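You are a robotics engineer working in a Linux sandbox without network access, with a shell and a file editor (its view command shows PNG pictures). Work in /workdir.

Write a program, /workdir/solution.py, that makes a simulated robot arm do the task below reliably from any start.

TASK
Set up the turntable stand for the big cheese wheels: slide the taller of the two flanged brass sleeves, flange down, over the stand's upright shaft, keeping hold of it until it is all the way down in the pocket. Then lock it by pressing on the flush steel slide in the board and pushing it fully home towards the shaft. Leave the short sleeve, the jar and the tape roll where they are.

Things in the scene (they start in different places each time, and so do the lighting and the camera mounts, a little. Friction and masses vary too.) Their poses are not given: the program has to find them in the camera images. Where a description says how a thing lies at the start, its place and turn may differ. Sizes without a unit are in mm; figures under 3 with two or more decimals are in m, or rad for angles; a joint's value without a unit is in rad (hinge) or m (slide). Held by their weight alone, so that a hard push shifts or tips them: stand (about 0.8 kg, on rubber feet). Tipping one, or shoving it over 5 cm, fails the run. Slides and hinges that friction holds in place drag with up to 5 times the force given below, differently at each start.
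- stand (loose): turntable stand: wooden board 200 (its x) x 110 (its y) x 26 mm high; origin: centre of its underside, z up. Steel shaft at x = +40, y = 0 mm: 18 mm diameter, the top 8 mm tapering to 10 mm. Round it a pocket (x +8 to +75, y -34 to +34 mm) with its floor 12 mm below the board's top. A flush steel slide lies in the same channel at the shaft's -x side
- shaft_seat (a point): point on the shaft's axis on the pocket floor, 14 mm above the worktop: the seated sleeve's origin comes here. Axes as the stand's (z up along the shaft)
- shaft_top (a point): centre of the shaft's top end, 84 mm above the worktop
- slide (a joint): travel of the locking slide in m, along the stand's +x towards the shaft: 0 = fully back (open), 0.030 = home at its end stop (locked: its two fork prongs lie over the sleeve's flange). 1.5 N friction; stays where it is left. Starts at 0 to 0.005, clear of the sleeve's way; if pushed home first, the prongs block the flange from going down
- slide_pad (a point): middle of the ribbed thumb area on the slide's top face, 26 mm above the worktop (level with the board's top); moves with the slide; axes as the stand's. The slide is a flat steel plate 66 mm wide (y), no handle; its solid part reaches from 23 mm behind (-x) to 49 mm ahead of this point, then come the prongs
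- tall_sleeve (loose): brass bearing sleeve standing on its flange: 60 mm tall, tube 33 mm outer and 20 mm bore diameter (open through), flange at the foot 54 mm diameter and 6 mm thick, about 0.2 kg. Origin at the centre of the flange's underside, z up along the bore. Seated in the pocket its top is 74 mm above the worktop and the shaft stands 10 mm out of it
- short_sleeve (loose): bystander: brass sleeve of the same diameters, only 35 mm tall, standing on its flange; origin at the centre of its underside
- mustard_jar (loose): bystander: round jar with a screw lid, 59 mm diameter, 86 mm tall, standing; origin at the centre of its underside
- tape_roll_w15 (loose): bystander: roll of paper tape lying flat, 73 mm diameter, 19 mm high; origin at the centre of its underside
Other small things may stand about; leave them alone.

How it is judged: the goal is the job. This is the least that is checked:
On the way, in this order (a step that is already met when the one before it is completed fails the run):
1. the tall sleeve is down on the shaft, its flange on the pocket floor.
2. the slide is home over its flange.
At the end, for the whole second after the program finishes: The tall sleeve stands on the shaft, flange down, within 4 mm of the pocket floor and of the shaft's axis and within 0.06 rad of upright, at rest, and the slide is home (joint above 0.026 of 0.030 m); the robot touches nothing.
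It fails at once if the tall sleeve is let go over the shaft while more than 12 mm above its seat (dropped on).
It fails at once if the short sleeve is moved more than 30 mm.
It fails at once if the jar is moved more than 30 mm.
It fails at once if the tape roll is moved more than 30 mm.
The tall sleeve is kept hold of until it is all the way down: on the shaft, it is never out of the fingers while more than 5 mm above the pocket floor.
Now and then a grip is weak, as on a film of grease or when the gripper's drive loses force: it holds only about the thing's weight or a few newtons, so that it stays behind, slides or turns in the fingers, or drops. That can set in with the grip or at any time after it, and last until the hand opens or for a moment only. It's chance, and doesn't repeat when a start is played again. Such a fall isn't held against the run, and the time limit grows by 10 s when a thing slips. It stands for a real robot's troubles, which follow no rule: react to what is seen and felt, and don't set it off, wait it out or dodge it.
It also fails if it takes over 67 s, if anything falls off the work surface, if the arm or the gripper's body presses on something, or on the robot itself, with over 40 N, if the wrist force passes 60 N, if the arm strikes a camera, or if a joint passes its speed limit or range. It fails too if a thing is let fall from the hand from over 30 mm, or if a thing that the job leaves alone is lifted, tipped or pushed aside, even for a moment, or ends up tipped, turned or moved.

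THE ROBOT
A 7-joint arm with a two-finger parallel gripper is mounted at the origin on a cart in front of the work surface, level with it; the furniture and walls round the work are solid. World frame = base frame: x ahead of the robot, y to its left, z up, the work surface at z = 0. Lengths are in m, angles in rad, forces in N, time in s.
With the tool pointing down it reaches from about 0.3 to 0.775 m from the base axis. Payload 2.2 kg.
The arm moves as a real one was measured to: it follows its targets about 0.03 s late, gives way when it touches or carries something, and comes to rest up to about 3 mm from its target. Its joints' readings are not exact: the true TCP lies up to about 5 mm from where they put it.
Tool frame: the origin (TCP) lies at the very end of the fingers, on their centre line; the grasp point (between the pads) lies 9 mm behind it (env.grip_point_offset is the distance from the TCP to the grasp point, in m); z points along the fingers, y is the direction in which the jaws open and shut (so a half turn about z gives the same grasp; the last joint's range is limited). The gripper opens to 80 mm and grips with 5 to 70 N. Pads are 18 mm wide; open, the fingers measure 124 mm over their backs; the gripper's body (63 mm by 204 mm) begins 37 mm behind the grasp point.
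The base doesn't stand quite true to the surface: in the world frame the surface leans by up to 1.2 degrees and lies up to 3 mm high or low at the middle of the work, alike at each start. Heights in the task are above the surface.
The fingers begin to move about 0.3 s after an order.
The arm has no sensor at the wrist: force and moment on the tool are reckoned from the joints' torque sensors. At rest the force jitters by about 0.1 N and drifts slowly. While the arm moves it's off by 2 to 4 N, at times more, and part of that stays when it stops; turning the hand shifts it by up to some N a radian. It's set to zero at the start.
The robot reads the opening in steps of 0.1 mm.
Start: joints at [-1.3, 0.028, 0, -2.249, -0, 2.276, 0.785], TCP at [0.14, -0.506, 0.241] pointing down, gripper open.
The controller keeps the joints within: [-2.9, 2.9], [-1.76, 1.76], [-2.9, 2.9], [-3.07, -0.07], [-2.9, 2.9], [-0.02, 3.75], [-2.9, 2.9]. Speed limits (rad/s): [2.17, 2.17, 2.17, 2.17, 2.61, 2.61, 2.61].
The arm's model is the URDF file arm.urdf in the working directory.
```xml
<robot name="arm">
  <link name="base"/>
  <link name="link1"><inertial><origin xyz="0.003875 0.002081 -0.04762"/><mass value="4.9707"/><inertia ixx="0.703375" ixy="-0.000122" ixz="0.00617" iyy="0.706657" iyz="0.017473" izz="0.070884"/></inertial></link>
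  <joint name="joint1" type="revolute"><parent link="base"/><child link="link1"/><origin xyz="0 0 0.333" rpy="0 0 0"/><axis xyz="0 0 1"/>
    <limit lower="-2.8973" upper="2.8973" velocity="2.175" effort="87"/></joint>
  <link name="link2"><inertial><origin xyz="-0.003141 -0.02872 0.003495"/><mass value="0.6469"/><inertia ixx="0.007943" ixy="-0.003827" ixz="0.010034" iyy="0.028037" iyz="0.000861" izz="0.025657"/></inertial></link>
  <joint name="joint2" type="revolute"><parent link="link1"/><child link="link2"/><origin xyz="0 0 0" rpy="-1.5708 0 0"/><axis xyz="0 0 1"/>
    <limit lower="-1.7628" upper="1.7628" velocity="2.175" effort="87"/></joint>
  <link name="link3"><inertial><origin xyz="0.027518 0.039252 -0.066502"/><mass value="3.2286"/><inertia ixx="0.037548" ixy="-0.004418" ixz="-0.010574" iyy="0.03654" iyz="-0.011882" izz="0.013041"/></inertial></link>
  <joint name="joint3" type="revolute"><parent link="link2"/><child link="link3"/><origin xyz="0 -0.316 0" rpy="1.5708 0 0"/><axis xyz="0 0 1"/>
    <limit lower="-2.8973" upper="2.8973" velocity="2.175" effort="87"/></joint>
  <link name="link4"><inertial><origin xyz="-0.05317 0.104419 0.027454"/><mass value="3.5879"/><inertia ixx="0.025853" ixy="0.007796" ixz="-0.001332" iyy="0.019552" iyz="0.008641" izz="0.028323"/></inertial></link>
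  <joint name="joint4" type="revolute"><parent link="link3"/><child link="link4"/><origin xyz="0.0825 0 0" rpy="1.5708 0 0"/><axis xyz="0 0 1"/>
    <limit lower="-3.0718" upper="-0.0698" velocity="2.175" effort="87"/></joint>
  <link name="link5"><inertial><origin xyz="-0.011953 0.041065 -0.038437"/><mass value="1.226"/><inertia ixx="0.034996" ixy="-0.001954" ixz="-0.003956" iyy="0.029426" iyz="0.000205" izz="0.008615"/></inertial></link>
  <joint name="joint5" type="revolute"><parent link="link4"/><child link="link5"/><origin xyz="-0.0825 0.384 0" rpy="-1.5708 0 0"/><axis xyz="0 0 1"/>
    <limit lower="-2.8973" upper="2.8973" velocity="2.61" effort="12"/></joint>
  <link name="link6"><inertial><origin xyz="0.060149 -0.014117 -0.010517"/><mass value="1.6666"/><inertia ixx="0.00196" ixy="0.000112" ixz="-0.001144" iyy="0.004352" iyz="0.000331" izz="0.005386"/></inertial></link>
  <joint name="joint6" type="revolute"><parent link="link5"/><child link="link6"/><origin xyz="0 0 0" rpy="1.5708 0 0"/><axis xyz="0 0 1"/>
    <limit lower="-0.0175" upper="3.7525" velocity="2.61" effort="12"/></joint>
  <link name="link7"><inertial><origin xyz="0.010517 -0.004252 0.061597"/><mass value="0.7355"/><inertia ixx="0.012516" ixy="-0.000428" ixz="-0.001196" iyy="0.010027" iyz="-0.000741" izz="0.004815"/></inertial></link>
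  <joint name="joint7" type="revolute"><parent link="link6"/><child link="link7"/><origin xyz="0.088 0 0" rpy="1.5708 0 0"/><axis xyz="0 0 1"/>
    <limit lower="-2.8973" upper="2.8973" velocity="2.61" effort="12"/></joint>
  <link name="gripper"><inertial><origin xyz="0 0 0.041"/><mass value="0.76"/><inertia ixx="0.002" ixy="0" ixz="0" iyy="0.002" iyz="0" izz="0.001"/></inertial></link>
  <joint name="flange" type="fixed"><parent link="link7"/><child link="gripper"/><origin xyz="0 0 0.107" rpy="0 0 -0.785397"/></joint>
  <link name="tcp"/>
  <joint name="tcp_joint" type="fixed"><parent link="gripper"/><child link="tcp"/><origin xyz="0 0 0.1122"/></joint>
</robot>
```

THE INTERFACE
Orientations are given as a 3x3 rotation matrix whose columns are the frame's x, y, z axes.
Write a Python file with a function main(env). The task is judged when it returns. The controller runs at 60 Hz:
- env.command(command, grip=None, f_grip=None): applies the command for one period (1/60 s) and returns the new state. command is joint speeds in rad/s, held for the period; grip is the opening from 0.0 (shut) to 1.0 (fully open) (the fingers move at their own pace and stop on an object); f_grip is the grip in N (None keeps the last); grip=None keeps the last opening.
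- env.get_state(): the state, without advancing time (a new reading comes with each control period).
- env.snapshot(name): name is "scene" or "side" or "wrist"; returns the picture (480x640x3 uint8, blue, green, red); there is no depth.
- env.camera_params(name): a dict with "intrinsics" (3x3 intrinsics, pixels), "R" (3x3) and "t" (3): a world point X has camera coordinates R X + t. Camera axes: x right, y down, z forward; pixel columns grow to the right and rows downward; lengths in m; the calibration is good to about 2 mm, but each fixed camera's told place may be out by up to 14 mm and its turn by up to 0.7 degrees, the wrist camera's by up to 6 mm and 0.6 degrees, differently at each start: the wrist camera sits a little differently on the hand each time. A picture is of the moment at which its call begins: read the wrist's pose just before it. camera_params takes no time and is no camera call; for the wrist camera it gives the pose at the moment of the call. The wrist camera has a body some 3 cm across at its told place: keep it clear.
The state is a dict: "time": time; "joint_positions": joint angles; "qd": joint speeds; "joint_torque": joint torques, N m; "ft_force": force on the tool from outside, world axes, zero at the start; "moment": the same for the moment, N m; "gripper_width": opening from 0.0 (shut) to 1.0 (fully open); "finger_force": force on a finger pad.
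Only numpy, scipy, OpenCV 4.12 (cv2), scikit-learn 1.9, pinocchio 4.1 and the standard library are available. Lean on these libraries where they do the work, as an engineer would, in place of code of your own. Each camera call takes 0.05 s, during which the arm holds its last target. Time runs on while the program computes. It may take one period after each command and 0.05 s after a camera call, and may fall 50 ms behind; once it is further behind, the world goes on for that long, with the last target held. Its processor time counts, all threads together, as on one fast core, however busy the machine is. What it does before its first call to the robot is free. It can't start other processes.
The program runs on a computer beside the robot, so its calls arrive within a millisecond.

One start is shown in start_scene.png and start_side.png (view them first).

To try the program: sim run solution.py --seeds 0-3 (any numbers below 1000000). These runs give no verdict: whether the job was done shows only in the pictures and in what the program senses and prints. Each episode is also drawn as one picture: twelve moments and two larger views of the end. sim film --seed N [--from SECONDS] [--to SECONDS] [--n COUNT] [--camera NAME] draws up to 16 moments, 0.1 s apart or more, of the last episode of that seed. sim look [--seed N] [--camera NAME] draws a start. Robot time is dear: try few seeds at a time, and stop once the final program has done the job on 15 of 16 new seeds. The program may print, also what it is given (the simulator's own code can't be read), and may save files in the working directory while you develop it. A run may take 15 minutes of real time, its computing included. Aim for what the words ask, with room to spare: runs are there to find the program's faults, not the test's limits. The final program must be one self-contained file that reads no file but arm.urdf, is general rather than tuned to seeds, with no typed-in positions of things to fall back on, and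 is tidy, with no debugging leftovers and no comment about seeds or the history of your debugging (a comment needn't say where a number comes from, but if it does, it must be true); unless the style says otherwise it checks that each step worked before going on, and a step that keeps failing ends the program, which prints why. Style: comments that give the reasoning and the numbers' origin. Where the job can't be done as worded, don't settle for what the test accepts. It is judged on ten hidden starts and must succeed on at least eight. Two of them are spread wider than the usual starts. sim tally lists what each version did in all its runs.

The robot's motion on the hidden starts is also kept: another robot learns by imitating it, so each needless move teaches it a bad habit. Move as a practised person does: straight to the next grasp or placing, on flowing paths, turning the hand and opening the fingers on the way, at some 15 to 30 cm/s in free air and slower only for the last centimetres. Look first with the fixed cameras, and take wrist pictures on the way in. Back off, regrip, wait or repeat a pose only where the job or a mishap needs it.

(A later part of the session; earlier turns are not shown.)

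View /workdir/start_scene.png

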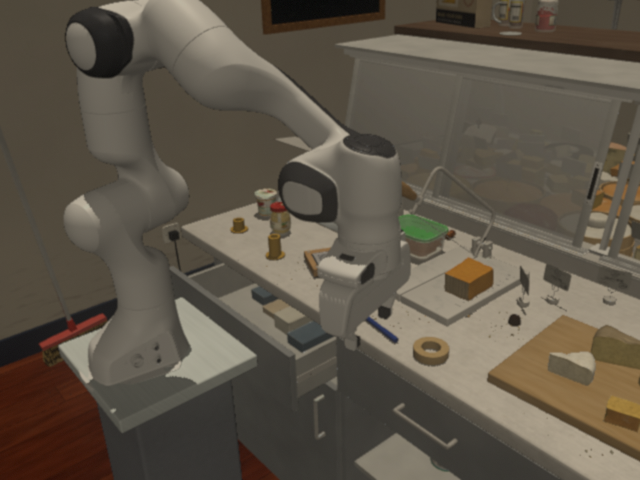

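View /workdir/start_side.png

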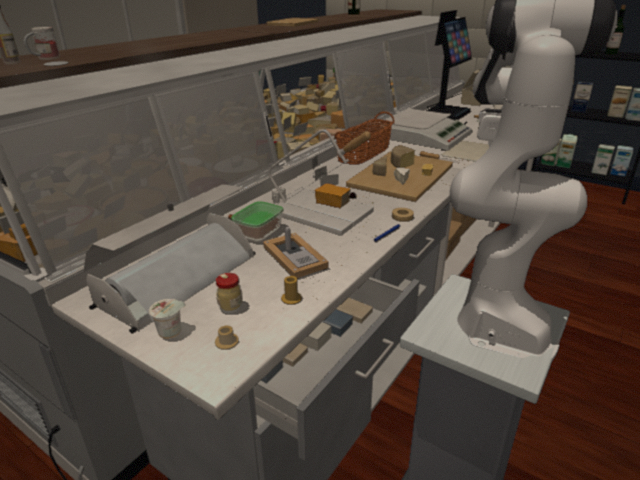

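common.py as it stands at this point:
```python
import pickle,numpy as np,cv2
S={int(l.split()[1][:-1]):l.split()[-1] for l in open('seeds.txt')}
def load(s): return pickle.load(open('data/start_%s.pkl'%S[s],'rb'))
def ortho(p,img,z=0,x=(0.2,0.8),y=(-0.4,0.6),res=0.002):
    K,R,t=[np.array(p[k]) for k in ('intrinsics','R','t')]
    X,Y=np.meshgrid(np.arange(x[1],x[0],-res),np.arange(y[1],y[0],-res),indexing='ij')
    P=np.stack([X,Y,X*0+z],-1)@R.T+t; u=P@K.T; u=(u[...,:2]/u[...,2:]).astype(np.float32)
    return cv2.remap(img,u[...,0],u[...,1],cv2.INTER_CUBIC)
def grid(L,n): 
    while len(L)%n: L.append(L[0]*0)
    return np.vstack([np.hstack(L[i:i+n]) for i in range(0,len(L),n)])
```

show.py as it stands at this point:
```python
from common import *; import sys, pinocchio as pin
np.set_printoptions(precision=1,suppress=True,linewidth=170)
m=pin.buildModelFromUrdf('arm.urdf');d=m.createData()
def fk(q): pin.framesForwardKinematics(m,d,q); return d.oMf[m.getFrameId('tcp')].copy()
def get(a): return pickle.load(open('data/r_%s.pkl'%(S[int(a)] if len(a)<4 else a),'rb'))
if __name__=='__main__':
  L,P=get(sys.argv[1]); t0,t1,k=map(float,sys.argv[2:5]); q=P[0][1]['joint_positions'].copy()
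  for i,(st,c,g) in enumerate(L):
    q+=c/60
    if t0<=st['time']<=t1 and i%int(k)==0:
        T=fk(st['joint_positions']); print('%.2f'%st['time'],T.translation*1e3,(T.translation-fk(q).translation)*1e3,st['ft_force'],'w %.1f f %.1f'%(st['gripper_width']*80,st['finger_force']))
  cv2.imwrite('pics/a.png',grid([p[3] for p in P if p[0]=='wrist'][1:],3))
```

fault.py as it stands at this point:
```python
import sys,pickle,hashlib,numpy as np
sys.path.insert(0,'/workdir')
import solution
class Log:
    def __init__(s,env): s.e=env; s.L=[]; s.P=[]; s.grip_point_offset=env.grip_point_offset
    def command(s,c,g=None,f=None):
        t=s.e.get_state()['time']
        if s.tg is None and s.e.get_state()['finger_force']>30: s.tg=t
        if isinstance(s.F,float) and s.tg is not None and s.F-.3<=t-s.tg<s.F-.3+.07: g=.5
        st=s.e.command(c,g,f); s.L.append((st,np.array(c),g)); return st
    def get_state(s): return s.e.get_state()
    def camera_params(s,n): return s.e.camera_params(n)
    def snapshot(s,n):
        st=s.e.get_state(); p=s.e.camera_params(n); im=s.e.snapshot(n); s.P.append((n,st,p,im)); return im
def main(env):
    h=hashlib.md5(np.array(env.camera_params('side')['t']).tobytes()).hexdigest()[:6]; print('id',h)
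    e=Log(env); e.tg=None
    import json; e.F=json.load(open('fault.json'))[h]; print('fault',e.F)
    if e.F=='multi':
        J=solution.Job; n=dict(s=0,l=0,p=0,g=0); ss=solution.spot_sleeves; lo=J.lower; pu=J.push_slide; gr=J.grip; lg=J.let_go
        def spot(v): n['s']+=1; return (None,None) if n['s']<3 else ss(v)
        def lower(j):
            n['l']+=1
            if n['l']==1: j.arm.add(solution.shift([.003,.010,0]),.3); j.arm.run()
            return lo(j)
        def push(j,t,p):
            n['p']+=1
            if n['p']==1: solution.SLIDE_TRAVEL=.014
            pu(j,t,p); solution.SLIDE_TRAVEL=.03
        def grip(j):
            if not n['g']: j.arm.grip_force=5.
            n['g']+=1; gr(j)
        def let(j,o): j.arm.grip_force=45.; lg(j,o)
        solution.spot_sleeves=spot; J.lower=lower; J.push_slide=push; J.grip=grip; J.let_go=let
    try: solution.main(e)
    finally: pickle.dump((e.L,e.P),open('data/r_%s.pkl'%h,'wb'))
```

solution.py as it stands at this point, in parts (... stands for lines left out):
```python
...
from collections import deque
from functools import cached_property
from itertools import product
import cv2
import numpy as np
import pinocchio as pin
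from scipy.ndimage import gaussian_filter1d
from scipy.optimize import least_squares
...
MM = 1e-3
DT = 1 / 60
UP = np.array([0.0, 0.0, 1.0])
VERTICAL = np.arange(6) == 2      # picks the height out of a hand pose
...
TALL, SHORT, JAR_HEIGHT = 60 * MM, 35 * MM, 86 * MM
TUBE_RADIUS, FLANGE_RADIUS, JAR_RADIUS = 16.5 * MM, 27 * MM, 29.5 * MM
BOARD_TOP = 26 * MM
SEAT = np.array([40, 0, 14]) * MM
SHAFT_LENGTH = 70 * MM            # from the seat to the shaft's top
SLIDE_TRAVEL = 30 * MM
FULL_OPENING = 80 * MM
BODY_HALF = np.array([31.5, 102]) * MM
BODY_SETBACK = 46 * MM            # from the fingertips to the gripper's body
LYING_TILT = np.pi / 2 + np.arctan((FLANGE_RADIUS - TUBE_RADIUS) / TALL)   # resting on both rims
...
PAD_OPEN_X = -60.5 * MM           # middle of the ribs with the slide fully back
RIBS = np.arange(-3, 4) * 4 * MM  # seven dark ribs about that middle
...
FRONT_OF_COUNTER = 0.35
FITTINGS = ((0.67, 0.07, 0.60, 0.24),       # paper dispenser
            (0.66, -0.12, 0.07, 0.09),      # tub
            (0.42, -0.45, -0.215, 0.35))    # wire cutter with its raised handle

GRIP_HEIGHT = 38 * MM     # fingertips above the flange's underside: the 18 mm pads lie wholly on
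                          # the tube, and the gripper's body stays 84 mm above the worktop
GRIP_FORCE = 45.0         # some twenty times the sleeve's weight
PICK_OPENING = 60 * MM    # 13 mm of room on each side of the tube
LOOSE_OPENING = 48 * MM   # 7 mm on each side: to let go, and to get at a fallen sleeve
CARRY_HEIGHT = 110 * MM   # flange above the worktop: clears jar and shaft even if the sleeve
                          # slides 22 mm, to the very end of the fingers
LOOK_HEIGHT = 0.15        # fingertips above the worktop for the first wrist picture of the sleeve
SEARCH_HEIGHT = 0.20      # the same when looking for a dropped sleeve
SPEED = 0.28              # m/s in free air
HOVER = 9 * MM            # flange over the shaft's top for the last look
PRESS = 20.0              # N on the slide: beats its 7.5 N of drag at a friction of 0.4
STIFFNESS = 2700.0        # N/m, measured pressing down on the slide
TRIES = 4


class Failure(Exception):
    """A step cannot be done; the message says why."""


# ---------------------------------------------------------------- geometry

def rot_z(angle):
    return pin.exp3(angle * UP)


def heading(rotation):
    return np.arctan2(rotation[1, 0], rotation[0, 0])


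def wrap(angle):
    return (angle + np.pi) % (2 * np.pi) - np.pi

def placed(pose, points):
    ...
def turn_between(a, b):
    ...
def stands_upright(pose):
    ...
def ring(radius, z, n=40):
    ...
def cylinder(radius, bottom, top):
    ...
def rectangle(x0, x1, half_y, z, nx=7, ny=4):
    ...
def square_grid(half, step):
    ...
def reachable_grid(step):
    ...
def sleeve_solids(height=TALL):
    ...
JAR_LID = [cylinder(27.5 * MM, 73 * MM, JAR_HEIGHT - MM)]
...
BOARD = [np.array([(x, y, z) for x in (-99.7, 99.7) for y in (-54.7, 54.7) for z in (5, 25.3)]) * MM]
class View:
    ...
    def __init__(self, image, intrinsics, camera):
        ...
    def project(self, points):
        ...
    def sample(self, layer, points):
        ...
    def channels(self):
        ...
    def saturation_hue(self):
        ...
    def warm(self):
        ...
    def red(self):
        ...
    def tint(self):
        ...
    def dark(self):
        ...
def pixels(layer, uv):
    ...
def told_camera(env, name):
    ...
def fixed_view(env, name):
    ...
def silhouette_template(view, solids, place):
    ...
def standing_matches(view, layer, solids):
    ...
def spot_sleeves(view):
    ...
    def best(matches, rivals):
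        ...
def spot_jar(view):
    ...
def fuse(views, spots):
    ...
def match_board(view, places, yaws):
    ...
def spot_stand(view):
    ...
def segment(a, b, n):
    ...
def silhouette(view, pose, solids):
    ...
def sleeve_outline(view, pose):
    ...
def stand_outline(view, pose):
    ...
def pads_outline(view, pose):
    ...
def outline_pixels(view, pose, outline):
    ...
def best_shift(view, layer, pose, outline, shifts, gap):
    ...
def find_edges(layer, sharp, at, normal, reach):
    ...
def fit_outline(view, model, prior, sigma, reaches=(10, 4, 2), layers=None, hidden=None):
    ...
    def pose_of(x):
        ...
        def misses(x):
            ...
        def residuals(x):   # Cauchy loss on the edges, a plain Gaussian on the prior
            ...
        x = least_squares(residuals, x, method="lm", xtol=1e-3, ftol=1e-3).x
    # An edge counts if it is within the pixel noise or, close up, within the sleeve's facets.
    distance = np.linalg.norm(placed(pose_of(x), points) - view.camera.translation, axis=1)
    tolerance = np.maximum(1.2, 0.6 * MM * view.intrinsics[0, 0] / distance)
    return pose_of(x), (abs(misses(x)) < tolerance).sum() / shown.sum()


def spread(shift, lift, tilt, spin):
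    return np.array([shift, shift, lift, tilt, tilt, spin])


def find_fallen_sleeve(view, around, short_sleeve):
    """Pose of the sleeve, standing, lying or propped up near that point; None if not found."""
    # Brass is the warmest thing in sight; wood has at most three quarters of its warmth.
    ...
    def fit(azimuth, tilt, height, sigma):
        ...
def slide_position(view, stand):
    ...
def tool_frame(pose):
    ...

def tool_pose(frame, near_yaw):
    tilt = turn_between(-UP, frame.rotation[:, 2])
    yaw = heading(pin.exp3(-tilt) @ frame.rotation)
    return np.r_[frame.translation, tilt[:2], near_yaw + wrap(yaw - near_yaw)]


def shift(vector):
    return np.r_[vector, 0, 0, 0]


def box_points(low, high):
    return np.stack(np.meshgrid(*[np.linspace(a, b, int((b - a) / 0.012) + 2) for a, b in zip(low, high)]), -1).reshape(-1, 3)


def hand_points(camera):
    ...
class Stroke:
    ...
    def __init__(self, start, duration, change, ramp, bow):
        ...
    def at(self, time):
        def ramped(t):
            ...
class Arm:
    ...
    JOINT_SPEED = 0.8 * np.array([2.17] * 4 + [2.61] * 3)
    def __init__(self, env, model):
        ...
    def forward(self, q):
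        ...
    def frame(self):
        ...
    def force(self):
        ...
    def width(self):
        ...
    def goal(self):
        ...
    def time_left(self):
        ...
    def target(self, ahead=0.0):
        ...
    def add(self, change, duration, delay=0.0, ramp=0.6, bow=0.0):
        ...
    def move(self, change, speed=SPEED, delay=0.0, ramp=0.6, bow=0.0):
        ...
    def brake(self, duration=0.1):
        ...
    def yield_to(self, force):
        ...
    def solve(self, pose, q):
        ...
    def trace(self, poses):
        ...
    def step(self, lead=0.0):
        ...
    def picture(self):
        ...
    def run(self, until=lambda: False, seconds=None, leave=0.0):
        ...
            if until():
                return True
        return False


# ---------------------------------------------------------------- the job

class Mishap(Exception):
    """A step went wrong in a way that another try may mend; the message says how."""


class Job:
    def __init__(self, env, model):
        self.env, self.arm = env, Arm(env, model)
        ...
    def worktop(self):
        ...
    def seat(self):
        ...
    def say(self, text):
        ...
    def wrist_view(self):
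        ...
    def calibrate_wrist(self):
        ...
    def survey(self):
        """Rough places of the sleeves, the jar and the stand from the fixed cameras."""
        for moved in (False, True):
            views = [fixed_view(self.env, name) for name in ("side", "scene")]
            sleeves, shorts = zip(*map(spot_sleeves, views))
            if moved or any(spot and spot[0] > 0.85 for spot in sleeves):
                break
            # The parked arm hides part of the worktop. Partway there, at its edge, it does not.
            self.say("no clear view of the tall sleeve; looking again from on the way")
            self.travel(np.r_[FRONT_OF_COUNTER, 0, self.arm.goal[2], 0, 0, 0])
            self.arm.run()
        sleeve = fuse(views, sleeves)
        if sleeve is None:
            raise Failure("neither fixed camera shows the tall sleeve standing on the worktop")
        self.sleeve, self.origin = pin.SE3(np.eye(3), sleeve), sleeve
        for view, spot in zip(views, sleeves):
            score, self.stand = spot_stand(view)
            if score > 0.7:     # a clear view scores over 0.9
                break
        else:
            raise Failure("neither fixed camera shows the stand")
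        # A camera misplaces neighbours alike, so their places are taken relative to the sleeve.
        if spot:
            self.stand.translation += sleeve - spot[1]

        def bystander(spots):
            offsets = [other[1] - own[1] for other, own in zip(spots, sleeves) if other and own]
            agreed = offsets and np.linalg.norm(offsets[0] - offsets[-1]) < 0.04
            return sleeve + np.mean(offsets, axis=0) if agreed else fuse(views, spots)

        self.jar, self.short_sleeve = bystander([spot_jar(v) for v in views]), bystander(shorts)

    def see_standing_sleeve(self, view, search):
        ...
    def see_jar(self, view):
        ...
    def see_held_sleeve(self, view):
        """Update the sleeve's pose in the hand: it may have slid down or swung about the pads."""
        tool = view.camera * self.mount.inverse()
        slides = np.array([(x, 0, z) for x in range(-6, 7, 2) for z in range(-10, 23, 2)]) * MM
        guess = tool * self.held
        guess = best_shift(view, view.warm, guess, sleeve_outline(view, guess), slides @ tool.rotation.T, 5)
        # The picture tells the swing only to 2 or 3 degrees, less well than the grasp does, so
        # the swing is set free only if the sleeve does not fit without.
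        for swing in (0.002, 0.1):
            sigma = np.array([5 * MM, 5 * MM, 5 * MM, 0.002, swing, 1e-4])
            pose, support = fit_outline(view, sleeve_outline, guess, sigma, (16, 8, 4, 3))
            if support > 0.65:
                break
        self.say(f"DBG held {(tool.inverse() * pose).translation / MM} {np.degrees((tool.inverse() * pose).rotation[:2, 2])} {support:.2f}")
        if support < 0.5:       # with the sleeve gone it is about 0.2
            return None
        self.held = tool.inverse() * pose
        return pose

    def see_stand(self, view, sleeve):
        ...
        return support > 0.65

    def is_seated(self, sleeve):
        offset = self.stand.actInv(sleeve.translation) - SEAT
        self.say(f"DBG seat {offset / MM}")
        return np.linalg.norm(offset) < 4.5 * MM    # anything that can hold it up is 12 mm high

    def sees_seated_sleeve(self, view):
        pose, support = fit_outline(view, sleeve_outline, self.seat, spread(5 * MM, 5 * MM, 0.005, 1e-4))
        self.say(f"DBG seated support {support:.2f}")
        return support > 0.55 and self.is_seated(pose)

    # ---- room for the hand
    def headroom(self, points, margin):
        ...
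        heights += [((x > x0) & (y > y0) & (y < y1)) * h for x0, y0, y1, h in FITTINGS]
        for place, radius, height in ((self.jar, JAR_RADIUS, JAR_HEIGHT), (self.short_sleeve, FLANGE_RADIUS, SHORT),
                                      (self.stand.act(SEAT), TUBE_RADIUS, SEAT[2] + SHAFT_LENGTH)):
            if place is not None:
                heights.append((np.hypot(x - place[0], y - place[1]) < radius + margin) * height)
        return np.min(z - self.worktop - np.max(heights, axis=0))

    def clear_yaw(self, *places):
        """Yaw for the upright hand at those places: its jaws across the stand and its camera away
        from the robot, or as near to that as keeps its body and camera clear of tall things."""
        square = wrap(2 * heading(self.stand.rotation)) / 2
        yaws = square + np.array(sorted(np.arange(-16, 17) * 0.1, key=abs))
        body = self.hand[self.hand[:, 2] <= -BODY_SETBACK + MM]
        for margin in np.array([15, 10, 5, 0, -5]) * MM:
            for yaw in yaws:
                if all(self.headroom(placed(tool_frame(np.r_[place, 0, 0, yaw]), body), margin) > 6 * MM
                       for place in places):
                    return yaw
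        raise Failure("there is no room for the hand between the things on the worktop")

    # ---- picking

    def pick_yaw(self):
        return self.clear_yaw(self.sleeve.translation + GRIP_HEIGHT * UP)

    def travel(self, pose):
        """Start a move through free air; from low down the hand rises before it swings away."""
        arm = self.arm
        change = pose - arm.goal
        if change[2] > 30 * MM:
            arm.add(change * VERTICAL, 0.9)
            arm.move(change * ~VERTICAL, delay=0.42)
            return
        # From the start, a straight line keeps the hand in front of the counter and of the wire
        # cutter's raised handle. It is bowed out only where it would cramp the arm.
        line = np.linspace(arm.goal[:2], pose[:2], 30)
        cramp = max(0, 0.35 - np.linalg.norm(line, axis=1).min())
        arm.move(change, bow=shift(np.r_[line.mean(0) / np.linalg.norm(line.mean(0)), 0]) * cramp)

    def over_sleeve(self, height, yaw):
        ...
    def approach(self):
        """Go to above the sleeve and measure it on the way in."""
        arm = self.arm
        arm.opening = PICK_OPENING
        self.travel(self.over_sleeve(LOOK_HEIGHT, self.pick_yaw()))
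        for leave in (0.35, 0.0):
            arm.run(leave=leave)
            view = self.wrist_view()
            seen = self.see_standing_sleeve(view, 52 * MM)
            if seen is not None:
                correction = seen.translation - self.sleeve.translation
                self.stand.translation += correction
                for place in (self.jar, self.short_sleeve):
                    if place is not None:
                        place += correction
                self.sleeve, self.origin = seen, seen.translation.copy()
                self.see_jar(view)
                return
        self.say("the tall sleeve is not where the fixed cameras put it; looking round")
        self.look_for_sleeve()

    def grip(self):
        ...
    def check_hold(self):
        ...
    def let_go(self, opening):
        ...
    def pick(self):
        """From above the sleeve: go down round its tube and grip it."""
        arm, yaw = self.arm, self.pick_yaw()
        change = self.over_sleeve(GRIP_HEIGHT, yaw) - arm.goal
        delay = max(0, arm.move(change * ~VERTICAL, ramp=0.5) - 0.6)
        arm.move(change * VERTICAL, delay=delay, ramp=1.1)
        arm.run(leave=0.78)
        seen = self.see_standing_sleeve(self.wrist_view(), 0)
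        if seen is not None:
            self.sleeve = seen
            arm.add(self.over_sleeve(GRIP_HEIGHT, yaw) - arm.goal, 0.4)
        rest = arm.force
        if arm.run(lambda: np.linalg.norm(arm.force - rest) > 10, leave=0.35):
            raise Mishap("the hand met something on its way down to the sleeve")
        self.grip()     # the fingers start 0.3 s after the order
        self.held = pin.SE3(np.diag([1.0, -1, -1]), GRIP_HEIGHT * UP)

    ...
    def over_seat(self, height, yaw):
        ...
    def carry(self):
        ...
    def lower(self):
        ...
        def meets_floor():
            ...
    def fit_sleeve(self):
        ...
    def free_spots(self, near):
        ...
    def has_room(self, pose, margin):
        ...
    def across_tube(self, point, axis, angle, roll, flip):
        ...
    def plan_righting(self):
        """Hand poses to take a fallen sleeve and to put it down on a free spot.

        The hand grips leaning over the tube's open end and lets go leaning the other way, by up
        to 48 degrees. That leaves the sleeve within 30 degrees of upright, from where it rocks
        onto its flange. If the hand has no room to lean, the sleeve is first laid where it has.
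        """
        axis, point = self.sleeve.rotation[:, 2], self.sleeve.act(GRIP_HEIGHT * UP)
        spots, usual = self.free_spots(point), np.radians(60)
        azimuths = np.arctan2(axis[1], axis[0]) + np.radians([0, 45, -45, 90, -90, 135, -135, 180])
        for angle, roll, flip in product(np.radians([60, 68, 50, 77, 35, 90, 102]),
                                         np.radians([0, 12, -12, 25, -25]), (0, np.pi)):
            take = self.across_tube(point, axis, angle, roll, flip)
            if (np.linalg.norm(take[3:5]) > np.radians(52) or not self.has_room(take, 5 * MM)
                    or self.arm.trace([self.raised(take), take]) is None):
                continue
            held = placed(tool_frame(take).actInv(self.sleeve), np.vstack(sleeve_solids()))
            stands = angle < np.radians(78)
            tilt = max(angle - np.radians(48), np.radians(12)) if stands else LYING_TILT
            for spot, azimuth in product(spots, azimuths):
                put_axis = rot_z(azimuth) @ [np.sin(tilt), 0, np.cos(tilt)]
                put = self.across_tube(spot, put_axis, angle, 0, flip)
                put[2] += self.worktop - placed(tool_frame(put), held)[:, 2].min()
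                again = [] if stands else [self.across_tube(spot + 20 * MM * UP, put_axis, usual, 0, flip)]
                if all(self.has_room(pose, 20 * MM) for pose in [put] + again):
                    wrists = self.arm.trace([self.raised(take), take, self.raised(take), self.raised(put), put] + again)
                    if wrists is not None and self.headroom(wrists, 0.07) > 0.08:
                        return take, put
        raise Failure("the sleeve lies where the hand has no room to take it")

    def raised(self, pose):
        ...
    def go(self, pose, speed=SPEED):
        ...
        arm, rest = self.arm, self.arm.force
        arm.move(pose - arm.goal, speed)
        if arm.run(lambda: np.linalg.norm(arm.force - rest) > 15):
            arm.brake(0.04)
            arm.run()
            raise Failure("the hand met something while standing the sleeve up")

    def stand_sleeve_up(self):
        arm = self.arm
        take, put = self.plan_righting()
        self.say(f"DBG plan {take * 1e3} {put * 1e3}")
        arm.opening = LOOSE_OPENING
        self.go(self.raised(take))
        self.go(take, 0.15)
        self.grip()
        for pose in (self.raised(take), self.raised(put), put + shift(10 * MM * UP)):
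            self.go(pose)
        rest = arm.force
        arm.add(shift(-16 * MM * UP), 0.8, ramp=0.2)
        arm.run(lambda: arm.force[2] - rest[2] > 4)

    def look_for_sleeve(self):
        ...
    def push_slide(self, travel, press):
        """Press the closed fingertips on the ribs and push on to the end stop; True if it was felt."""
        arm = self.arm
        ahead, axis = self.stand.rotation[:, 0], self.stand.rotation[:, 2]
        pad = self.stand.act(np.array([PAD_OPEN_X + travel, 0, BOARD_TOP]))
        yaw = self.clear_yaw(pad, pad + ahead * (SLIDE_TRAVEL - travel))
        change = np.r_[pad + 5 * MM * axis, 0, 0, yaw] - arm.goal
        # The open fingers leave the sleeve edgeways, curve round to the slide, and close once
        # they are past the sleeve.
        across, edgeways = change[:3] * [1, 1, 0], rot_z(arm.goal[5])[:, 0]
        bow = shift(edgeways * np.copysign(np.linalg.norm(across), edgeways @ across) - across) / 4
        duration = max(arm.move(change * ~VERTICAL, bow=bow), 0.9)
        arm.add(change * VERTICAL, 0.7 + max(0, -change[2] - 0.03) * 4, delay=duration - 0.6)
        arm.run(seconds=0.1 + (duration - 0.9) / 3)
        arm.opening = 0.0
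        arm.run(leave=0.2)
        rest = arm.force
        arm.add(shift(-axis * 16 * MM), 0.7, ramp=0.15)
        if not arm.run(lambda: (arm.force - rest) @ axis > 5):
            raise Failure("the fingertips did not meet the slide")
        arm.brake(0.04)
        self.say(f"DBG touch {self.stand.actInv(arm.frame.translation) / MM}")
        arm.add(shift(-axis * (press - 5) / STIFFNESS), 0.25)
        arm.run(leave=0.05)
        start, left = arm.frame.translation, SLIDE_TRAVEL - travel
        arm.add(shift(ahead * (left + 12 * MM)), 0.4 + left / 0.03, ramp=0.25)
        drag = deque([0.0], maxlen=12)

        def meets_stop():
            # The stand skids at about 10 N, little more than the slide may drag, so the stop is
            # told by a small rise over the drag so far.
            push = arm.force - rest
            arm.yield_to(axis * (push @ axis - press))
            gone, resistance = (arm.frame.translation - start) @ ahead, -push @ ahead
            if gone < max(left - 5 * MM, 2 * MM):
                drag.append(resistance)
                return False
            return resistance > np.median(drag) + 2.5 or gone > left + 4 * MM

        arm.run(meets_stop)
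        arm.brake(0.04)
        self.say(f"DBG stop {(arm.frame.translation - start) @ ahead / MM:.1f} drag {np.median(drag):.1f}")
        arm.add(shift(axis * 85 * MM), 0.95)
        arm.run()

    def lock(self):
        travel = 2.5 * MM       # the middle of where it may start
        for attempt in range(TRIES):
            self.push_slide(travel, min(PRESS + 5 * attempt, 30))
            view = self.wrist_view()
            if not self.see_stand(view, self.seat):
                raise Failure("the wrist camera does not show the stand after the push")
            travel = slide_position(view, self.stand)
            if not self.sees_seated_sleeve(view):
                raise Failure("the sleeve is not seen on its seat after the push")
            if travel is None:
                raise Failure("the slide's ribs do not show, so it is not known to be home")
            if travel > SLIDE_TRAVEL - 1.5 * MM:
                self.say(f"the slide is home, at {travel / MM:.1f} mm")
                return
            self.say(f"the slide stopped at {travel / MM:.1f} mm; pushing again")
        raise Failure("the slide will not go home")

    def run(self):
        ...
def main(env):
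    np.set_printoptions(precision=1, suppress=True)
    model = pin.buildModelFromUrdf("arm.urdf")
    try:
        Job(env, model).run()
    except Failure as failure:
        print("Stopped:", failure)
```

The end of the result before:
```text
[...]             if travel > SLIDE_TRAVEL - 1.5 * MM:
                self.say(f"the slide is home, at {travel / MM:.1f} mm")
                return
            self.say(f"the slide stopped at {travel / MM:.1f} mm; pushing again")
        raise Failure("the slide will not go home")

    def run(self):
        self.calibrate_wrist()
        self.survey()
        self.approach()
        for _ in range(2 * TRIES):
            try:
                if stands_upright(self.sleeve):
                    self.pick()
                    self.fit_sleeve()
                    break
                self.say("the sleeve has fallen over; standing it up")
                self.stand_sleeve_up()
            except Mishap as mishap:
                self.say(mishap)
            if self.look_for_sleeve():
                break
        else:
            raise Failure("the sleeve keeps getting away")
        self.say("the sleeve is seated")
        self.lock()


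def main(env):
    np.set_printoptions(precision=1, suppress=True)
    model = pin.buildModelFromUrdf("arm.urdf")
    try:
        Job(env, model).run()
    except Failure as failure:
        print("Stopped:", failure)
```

```bash
cd /workdir; python - <<'E'
s=open('solution.py').read()
def rep(a,b):
    global s
    assert s.count(a)==1,a
    s=s.replace(a,b)
def between(a,b,new):
    global s
    i=s.index(a); j=s.index(b,i); s=s[:i]+new+s[j:]
s=''.join(l for l in s.splitlines(True) if 'DBG' not in l)
rep("    np.set_printoptions(precision=1, suppress=True)\n","")
rep("GRIP_FORCE = 45.0","HIGH_GRIP = 48 * MM       # in a tight spot: 12 mm of pad on the tube, the body 8 mm over the jar\nGRIP_FORCE = 45.0")
between("    def clear_yaw","    def travel",'''    def clear_yaw(self, *places, margins=(15, 10, 5, 0)):
        """Yaw for the upright hand at those places: its jaws across the stand and its camera away
        from the robot, or as near to that as keeps its body and camera clear of tall things."""
        square = wrap(2 * heading(self.stand.rotation)) / 2
        yaws = square + 0.1 * np.array(sorted(range(-16, 17), key=abs))
        body = self.hand[self.hand[:, 2] <= -BODY_SETBACK + MM]
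        for margin, yaw in product(margins, yaws):
            if all(self.headroom(placed(tool_frame(np.r_[place, 0, 0, yaw]), body), margin * MM) > 6 * MM
                   for place in places):
                return yaw
        raise NoRoom("there is no room for the hand between the things on the worktop")

    # ---- picking

    def plan_pick(self):
        """Height and yaw of the grip."""
        try:
            return GRIP_HEIGHT, self.clear_yaw(self.sleeve.translation + GRIP_HEIGHT * UP, margins=(15, 10))
        except NoRoom:
            return HIGH_GRIP, self.clear_yaw(self.sleeve.translation + HIGH_GRIP * UP)

''')
between("class Mishap","class Job","")
rep('''    """A step cannot be done; the message says why."""
''','''    """A step cannot be done; the message says why."""


class NoRoom(Failure):
    """The hand does not fit where it is needed."""


class Mishap(Exception):
    """A step went wrong in a way that another try may mend; the message says how."""
''')
rep('raise Failure("the sleeve lies where','raise NoRoom("the sleeve lies where')
rep("LOOK_HEIGHT, self.pick_yaw()))","LOOK_HEIGHT, self.plan_pick()[1]))")
rep("""        arm, yaw = self.arm, self.pick_yaw()
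        change = self.over_sleeve(GRIP_HEIGHT, yaw) - arm.goal
""","""        arm, (height, yaw) = self.arm, self.plan_pick()
        change = self.over_sleeve(height, yaw) - arm.goal
""")
rep("""        arm.run(leave=0.78)
""","""        arm.run(leave=0.78)     # a last look, with the fingers still some 5 cm over the sleeve
""")
rep("arm.add(self.over_sleeve(GRIP_HEIGHT, yaw) - arm.goal, 0.4)","arm.add(self.over_sleeve(height, yaw) - arm.goal, 0.4)")
rep("pin.SE3(np.diag([1.0, -1, -1]), GRIP_HEIGHT * UP)","pin.SE3(np.diag([1.0, -1, -1]), height * UP)")
between("        guess = tool * self.held\n","        if support < 0.5:",'''        # The picture tells the swing only to 2 or 3 degrees, less well than the grasp does, so
        # the swing is set free only if the sleeve does not fit without.
        for swing, doubt in ((0, 0.002), (0, 0.1), (0.2, 0.1), (-0.2, 0.1)):
            guess = tool * pin.SE3(pin.exp3(np.array([0.0, swing, 0])), np.zeros(3)) * self.held
            guess = best_shift(view, view.warm, guess, sleeve_outline(view, guess), slides @ tool.rotation.T, 5)
            sigma = np.array([5 * MM, 5 * MM, 5 * MM, 0.002, doubt, 1e-4])
            fits.append(fit_outline(view, sleeve_outline, guess, sigma, (16, 8, 4, 3)))
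            if fits[-1][1] > 0.65:
                break
        pose, support = max(fits, key=lambda fit: fit[1])
''')
rep("for z in range(-10, 23, 2)]) * MM\n","for z in range(-10, 23, 2)]) * MM\n        fits = []\n")
between("        offset = self.stand.actInv(sleeve","    def sees_seated",'''        # 4 mm are allowed, and the pictures put a seated sleeve about 1.5 mm too high.
        return np.linalg.norm(self.stand.actInv(sleeve.translation) - SEAT - 1.5 * MM * UP) < 4 * MM

''')
rep("push on to the end stop; True if it was felt.","push on to the end stop, then lift off.")
rep("        arm.add(change * VERTICAL, 0.7 + max(0, -change[2] - 0.03) * 4, delay=duration - 0.6)\n",
    "        arm.move(change * VERTICAL, delay=duration - 0.6, ramp=1.1)     # once the body is past the shaft\n")
rep("""    def stand_sleeve_up(self):
""",'''    def stand_sleeve_up(self):
        """Take the fallen sleeve and bring it down until it touches its new spot."""
''')
rep("""    def lock(self):
""",'''    def lock(self):
        """Push the slide until a picture shows it home, pressing harder at each try."""
''')
rep("min(PRESS + 5 * attempt, 30)","PRESS + 3 * attempt")
rep('''        """From above the sleeve''','''        """From above the sleeve''')
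rep("""def spread(shift, lift, tilt, spin):
    return np.array([shift, shift, lift, tilt, tilt, spin])""",'''def spread(across, along, tilt, spin):
    """A prior's spread, for shifts and turns across and along the thing's z axis."""
    return np.array([across, across, along, tilt, tilt, spin])''')
rep("def shift(vector):\n",'def shift(vector):\n    """The change of pose that only moves the tool."""\n')
rep("        self.say(\"no clear","        self.say(\"no clear") if False else None
open('solution.py','w').write(s)
s=open('fault.py').read()
s=s.replace("    if e.F=='multi':","""    if e.F=='crowd':
        J=solution.Job; cy=J.clear_yaw
        def clear(j,*p,margins=(15,10,5,0)):
            if len(margins)==2: raise solution.NoRoom('x')
            y=cy(j,*p); z=p[0][2]
            return y+(.8 if .044<z<.06 and j.held is not None else -.3 if len(p)==2 else 0)
        J.clear_yaw=clear
    if e.F=='multi':""")
open('fault.py','w').write(s)
E
python -m pyflakes solution.py 2>/dev/null; awk 'length>115' solution.py | wc -l
python -c "
from common import *; import json
json.dump({S[k]:v for k,v in {1:'crowd',12:None,14:None}.items()},open('fault.json','w'))"
sim run fault.py --seeds 1,12,14; python show.py 1 9.5 13 4;  python - <<'E'
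from show import *
for a in ('12','14'):
  L,P=get(a); X=np.array([fk(x[0]['joint_positions']).translation for x in L]); t=np.array([x[0]['time'] for x in L]); F=np.array([x[0]['ft_force'] for x in L])
  v=np.linalg.norm(np.diff(X,axis=0),axis=1)/np.diff(t); print(np.int32(v[::6]*100)); print('max force before lock',np.linalg.norm(F[t<10],axis=1).max())
E
```

```text
5
seed 1: ran (15.46 s, 0.36 s of it while the program computed)
  peaks (forces smoothed over 0.04 s; joint_speed as a share of its limit): {'wrist_N': 25.82, 'joint_speed': 0.49}
  printed:
    id b41bd7
    fault crowd
     10.0 s  the sleeve is seated
     14.1 s  the slide is home, at 30.0 mm
seed 12: ran (14.87 s, 0.28 s of it while the program computed)
  peaks (forces smoothed over 0.04 s; joint_speed as a share of its limit): {'wrist_N': 26.0, 'joint_speed': 0.43}
  printed:
    id daa15a
    fault None
     10.5 s  the sleeve is seated
     13.5 s  the slide is home, at 29.8 mm
seed 14: ran (14.73 s, 0.48 s of it while the program computed)
  peaks (forces smoothed over 0.04 s; joint_speed as a share of its limit): {'wrist_N': 25.5, 'joint_speed': 0.4}
  printed:
    id 3c5284
    fault None
     10.4 s  the sleeve is seated
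     13.4 s  the slide is home, at 30.0 mm
seed 1 drawn, picture: /workdir/pics/film_93_1.png
seed 12 drawn, picture: /workdir/pics/film_93_12.png
seed 14 drawn, picture: /workdir/pics/film_93_14.png
3 run
9.53 [531.7  -9.6  60.8] [-0.6 -0.4  0.5] [-5.8  7.2 16.3] w 32.2 f 45.0
9.64 [532.7  -9.6  60.9] [ 0.3 -0.3  1.6] [-2.3  6.4  3.7] w 32.2 f 45.0
9.71 [532.7  -9.6  60.9] [ 0.3 -0.3  1.6] [-2.2  6.6  3.7] w 32.2 f 45.0
9.78 [532.7  -9.6  60.9] [ 0.3 -0.3  1.6] [-2.4  6.6  3.9] w 32.2 f 45.0
9.84 [532.7  -9.6  60.9] [ 0.3 -0.3  1.6] [-2.4  6.6  3.9] w 32.2 f 45.0
9.91 [532.7  -9.6  60.9] [ 0.3 -0.3  1.6] [-2.4  6.5  3.9] w 32.2 f 45.0
9.97 [532.6  -9.7  60.7] [ 0.2 -0.4  1.4] [-1.6  6.   0.3] w 35.6 f 0.0
10.04 [532.3  -9.7  60. ] [-0.1 -0.4  0.7] [-1.2  5.6  0.6] w 41.4 f 0.0
10.11 [532.3  -9.7  59.7] [ 0.  -0.3  0.4] [-1.3  5.7  0.7] w 46.2 f 0.0
10.18 [532.4  -9.9  59.7] [0.3 0.2 0.4] [-0.2  5.8  0.7] w 47.5 f 0.0
10.24 [532.4 -10.7  59.7] [0.8 0.8 0.4] [-1.5  6.1 -0.2] w 47.9 f 0.0
10.31 [532.3 -12.5  59.7] [1.6 1.2 0.4] [-0.7  6.9  0.2] w 47.9 f 0.0
10.38 [531.5 -15.6  59.3] [ 2.2  1.2 -0. ] [-0.8  6.1  0.5] w 47.9 f 0.0
10.44 [530.1 -19.6  58.6] [ 2.8  0.9 -0.7] [-0.1  6.4  0.6] w 47.9 f 0.0
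10.51 [527.9 -24.2  58.2] [ 3.2  0.4 -1.1] [-0.2  6.1 -0.7] w 47.9 f 0.0
10.57 [524.8 -28.8  58.3] [ 3.4 -0.  -1. ] [ 0.3  5.7 -0.8] w 47.9 f 0.0
10.64 [521.1 -33.1  58.6] [ 3.4 -0.4 -0.7] [-0.9  5.5  0.2] w 47.9 f 0.0
10.71 [517.  -36.8  58.7] [ 3.5 -0.5 -0.6] [0.2 5.  0.6] w 46.8 f 0.0
10.78 [512.5 -39.9  58.7] [ 3.7 -0.4 -0.6] [-0.4  5.9  1.4] w 41.8 f 0.0
10.84 [507.7 -42.7  58.5] [ 3.9 -0.3 -0.8] [ 0.5  6.1 -0.2] w 35.6 f 0.0
10.91 [502.4 -45.4  58.4] [ 4.1 -0.5 -0.9] [-0.4  5.7 -0.8] w 29.1 f 0.0
10.97 [496.8 -47.7  58.4] [ 4.2 -0.8 -0.9] [1.1 5.6 1. ] w 22.5 f 0.0
11.04 [490.6 -49.7  58.4] [ 4.4 -1.  -0.9] [ 0.5  5.4 -0.6] w 15.9 f 0.0
11.11 [484.1 -51.2  58.5] [ 4.6 -1.1 -0.8] [ 1.1  4.8 -0.8] w 9.3 f 0.0
11.18 [477.1 -52.2  58.4] [ 4.7 -1.1 -0.6] [1.  5.3 0.9] w 3.0 f 0.0
11.24 [469.9 -52.9  58.1] [ 4.4 -1.2  0.3] [ 1.   4.8 -0.3] w 0.7 f 0.0
11.31 [462.7 -53.1  56.6] [ 3.6 -1.1  1.7] [0.9 4.9 1.1] w 0.4 f 0.0
11.38 [456.2 -53.1  53.3] [ 2.5 -1.   3. ] [1.5 5.2 0.3] w 0.4 f 0.0
11.44 [450.7 -53.2  48.7] [ 1.1 -1.2  4. ] [0.3 3.7 0.3] w 0.4 f 0.0
11.51 [447.  -52.8  42.8] [ 0.  -0.9  4. ] [ 1.3  4.2 -0.1] w 0.4 f 0.0
11.57 [445.1 -52.1  36.5] [-0.4 -0.3  2.5] [ 1.3  4.3 -1. ] w 0.4 f 0.0
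11.64 [444.3 -51.8  31. ] [-0.6 -0.1  0.5] [ 1.   4.2 -0.3] w 0.4 f 0.0
11.71 [444.2 -52.1  27.8] [-0.7 -0.3 -0.2] [ 0.7  3.8 -1.2] w 0.4 f 0.0
11.78 [444.6 -52.3  26.5] [-0.2 -0.6  0.7] [ 0.8  4.4 -1.1] w 0.4 f 0.0
11.84 [445.  -52.3  25.6] [ 0.1 -0.5  1.8] [0.8 2.8 0.6] w 0.4 f 0.0
11.91 [444.9 -52.2  24.1] [ 0.  -0.3  2.2] [ 1.5  4.3 -0. ] w 0.4 f 0.0
11.97 [445.1 -52.   23.2] [ 0.2 -0.2  3.2] [-4.8  3.7 12.4] w 0.4 f 5.6
12.04 [445.1 -52.   23.2] [ 0.1 -0.2  4.4] [-3.1  4.  12. ] w 0.4 f 5.8
12.11 [445. -52.  23.] [ 0.1 -0.2  7. ] [-6.5  4.6 20.7] w 0.4 f 10.3
12.18 [445.2 -51.9  22.9] [ 0.2 -0.1  8.5] [-6.8  5.5 24. ] w 0.4 f 12.1
12.24 [445.5 -51.8  22.9] [ 0.3 -0.   8.2] [-6.8  5.6 23.8] w 0.4 f 11.8
12.31 [445.6 -51.7  22.9] [-0.6 -0.5  7.8] [-7.   5.1 23.3] w 0.4 f 11.4
12.38 [446.2 -51.4  23. ] [-1.8 -1.1  7.5] [-7.8  4.5 21.1] w 0.4 f 10.6
12.44 [448.1 -50.5  23. ] [-2.1 -1.2  7.4] [-7.8  4.1 22.1] w 0.4 f 10.5
12.51 [450.7 -49.2  23.1] [-1.8 -1.   7.2] [-7.   5.4 21.9] w 0.4 f 10.3
12.57 [453.1 -48.1  23.1] [-1.6 -1.   7. ] [-7.3  5.9 20.5] w 0.4 f 10.0
12.64 [455.3 -47.   23.1] [-1.6 -1.   7. ] [-7.4  6.1 20.2] w 0.4 f 9.8
12.71 [457.3 -46.   23.2] [-1.8 -1.1  6.9] [-7.2  5.1 19.6] w 0.4 f 9.7
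12.78 [459.4 -45.   23.2] [-1.9 -1.1  6.9] [-7.6  5.  19.1] w 0.4 f 9.7
12.84 [461.6 -43.9  23.2] [-1.9 -1.1  7. ] [-6.1  4.9 19.3] w 0.4 f 9.7
12.91 [463.9 -42.8  23.2] [-1.8 -1.1  7. ] [-6.2  4.6 18.7] w 0.4 f 9.7
12.97 [466.2 -41.7  23.3] [-1.8 -1.1  7.1] [-6.2  4.7 19.7] w 0.4 f 9.7
[ 0  0  5 13 21 27 29 28 27 28 28 28 28 28 28 28 28 27 28 28 28 28 28 28 28 28 27 28 28 27 28 27 27 27 27 27 26 20  7  6  7  7 13 17 16 15 12  8  4  1  0  0  0  0  0  3
 16 27 27 20 14 20 26 29 28 27 28 28 28 28 28 27 24 10  5  3  6  4  0  0  2  4  3  2  2  5  9 12 11  8  4  1  2  3  0  0  0  0  1  0  6 15 22 23 20 11  2  1  3  0  0  0
  1  3  4  3  3  3  3  0  0  0  9 21 22 14  7  2  0]
max force before lock 5.61699264022722
[ 0  0  5 13 21 26 29 28 27 27 28 27 28 27 27 27 27 27 27 28 28 27 27 28 28 27 27 28 27 27 27 27 27 27 27 24 16  4  6  5  9 15 16 16 14 11  6  2  0  0  0  0  0  0  8 21
 28 25 17 15 22 27 29 28 27 28 28 27 26 19  8  3  5  6  1  1  2  3  3  2  2  3  7 10 12 10  6  3  1  2  3  0  0  0  0  1  0  6 15 21 23 20 12  3  2  2  0  1  0  1  4  4
  3  3  3  0  0  0  3 15 23 18 10  5  0]
max force before lock 15.976334564124311
```

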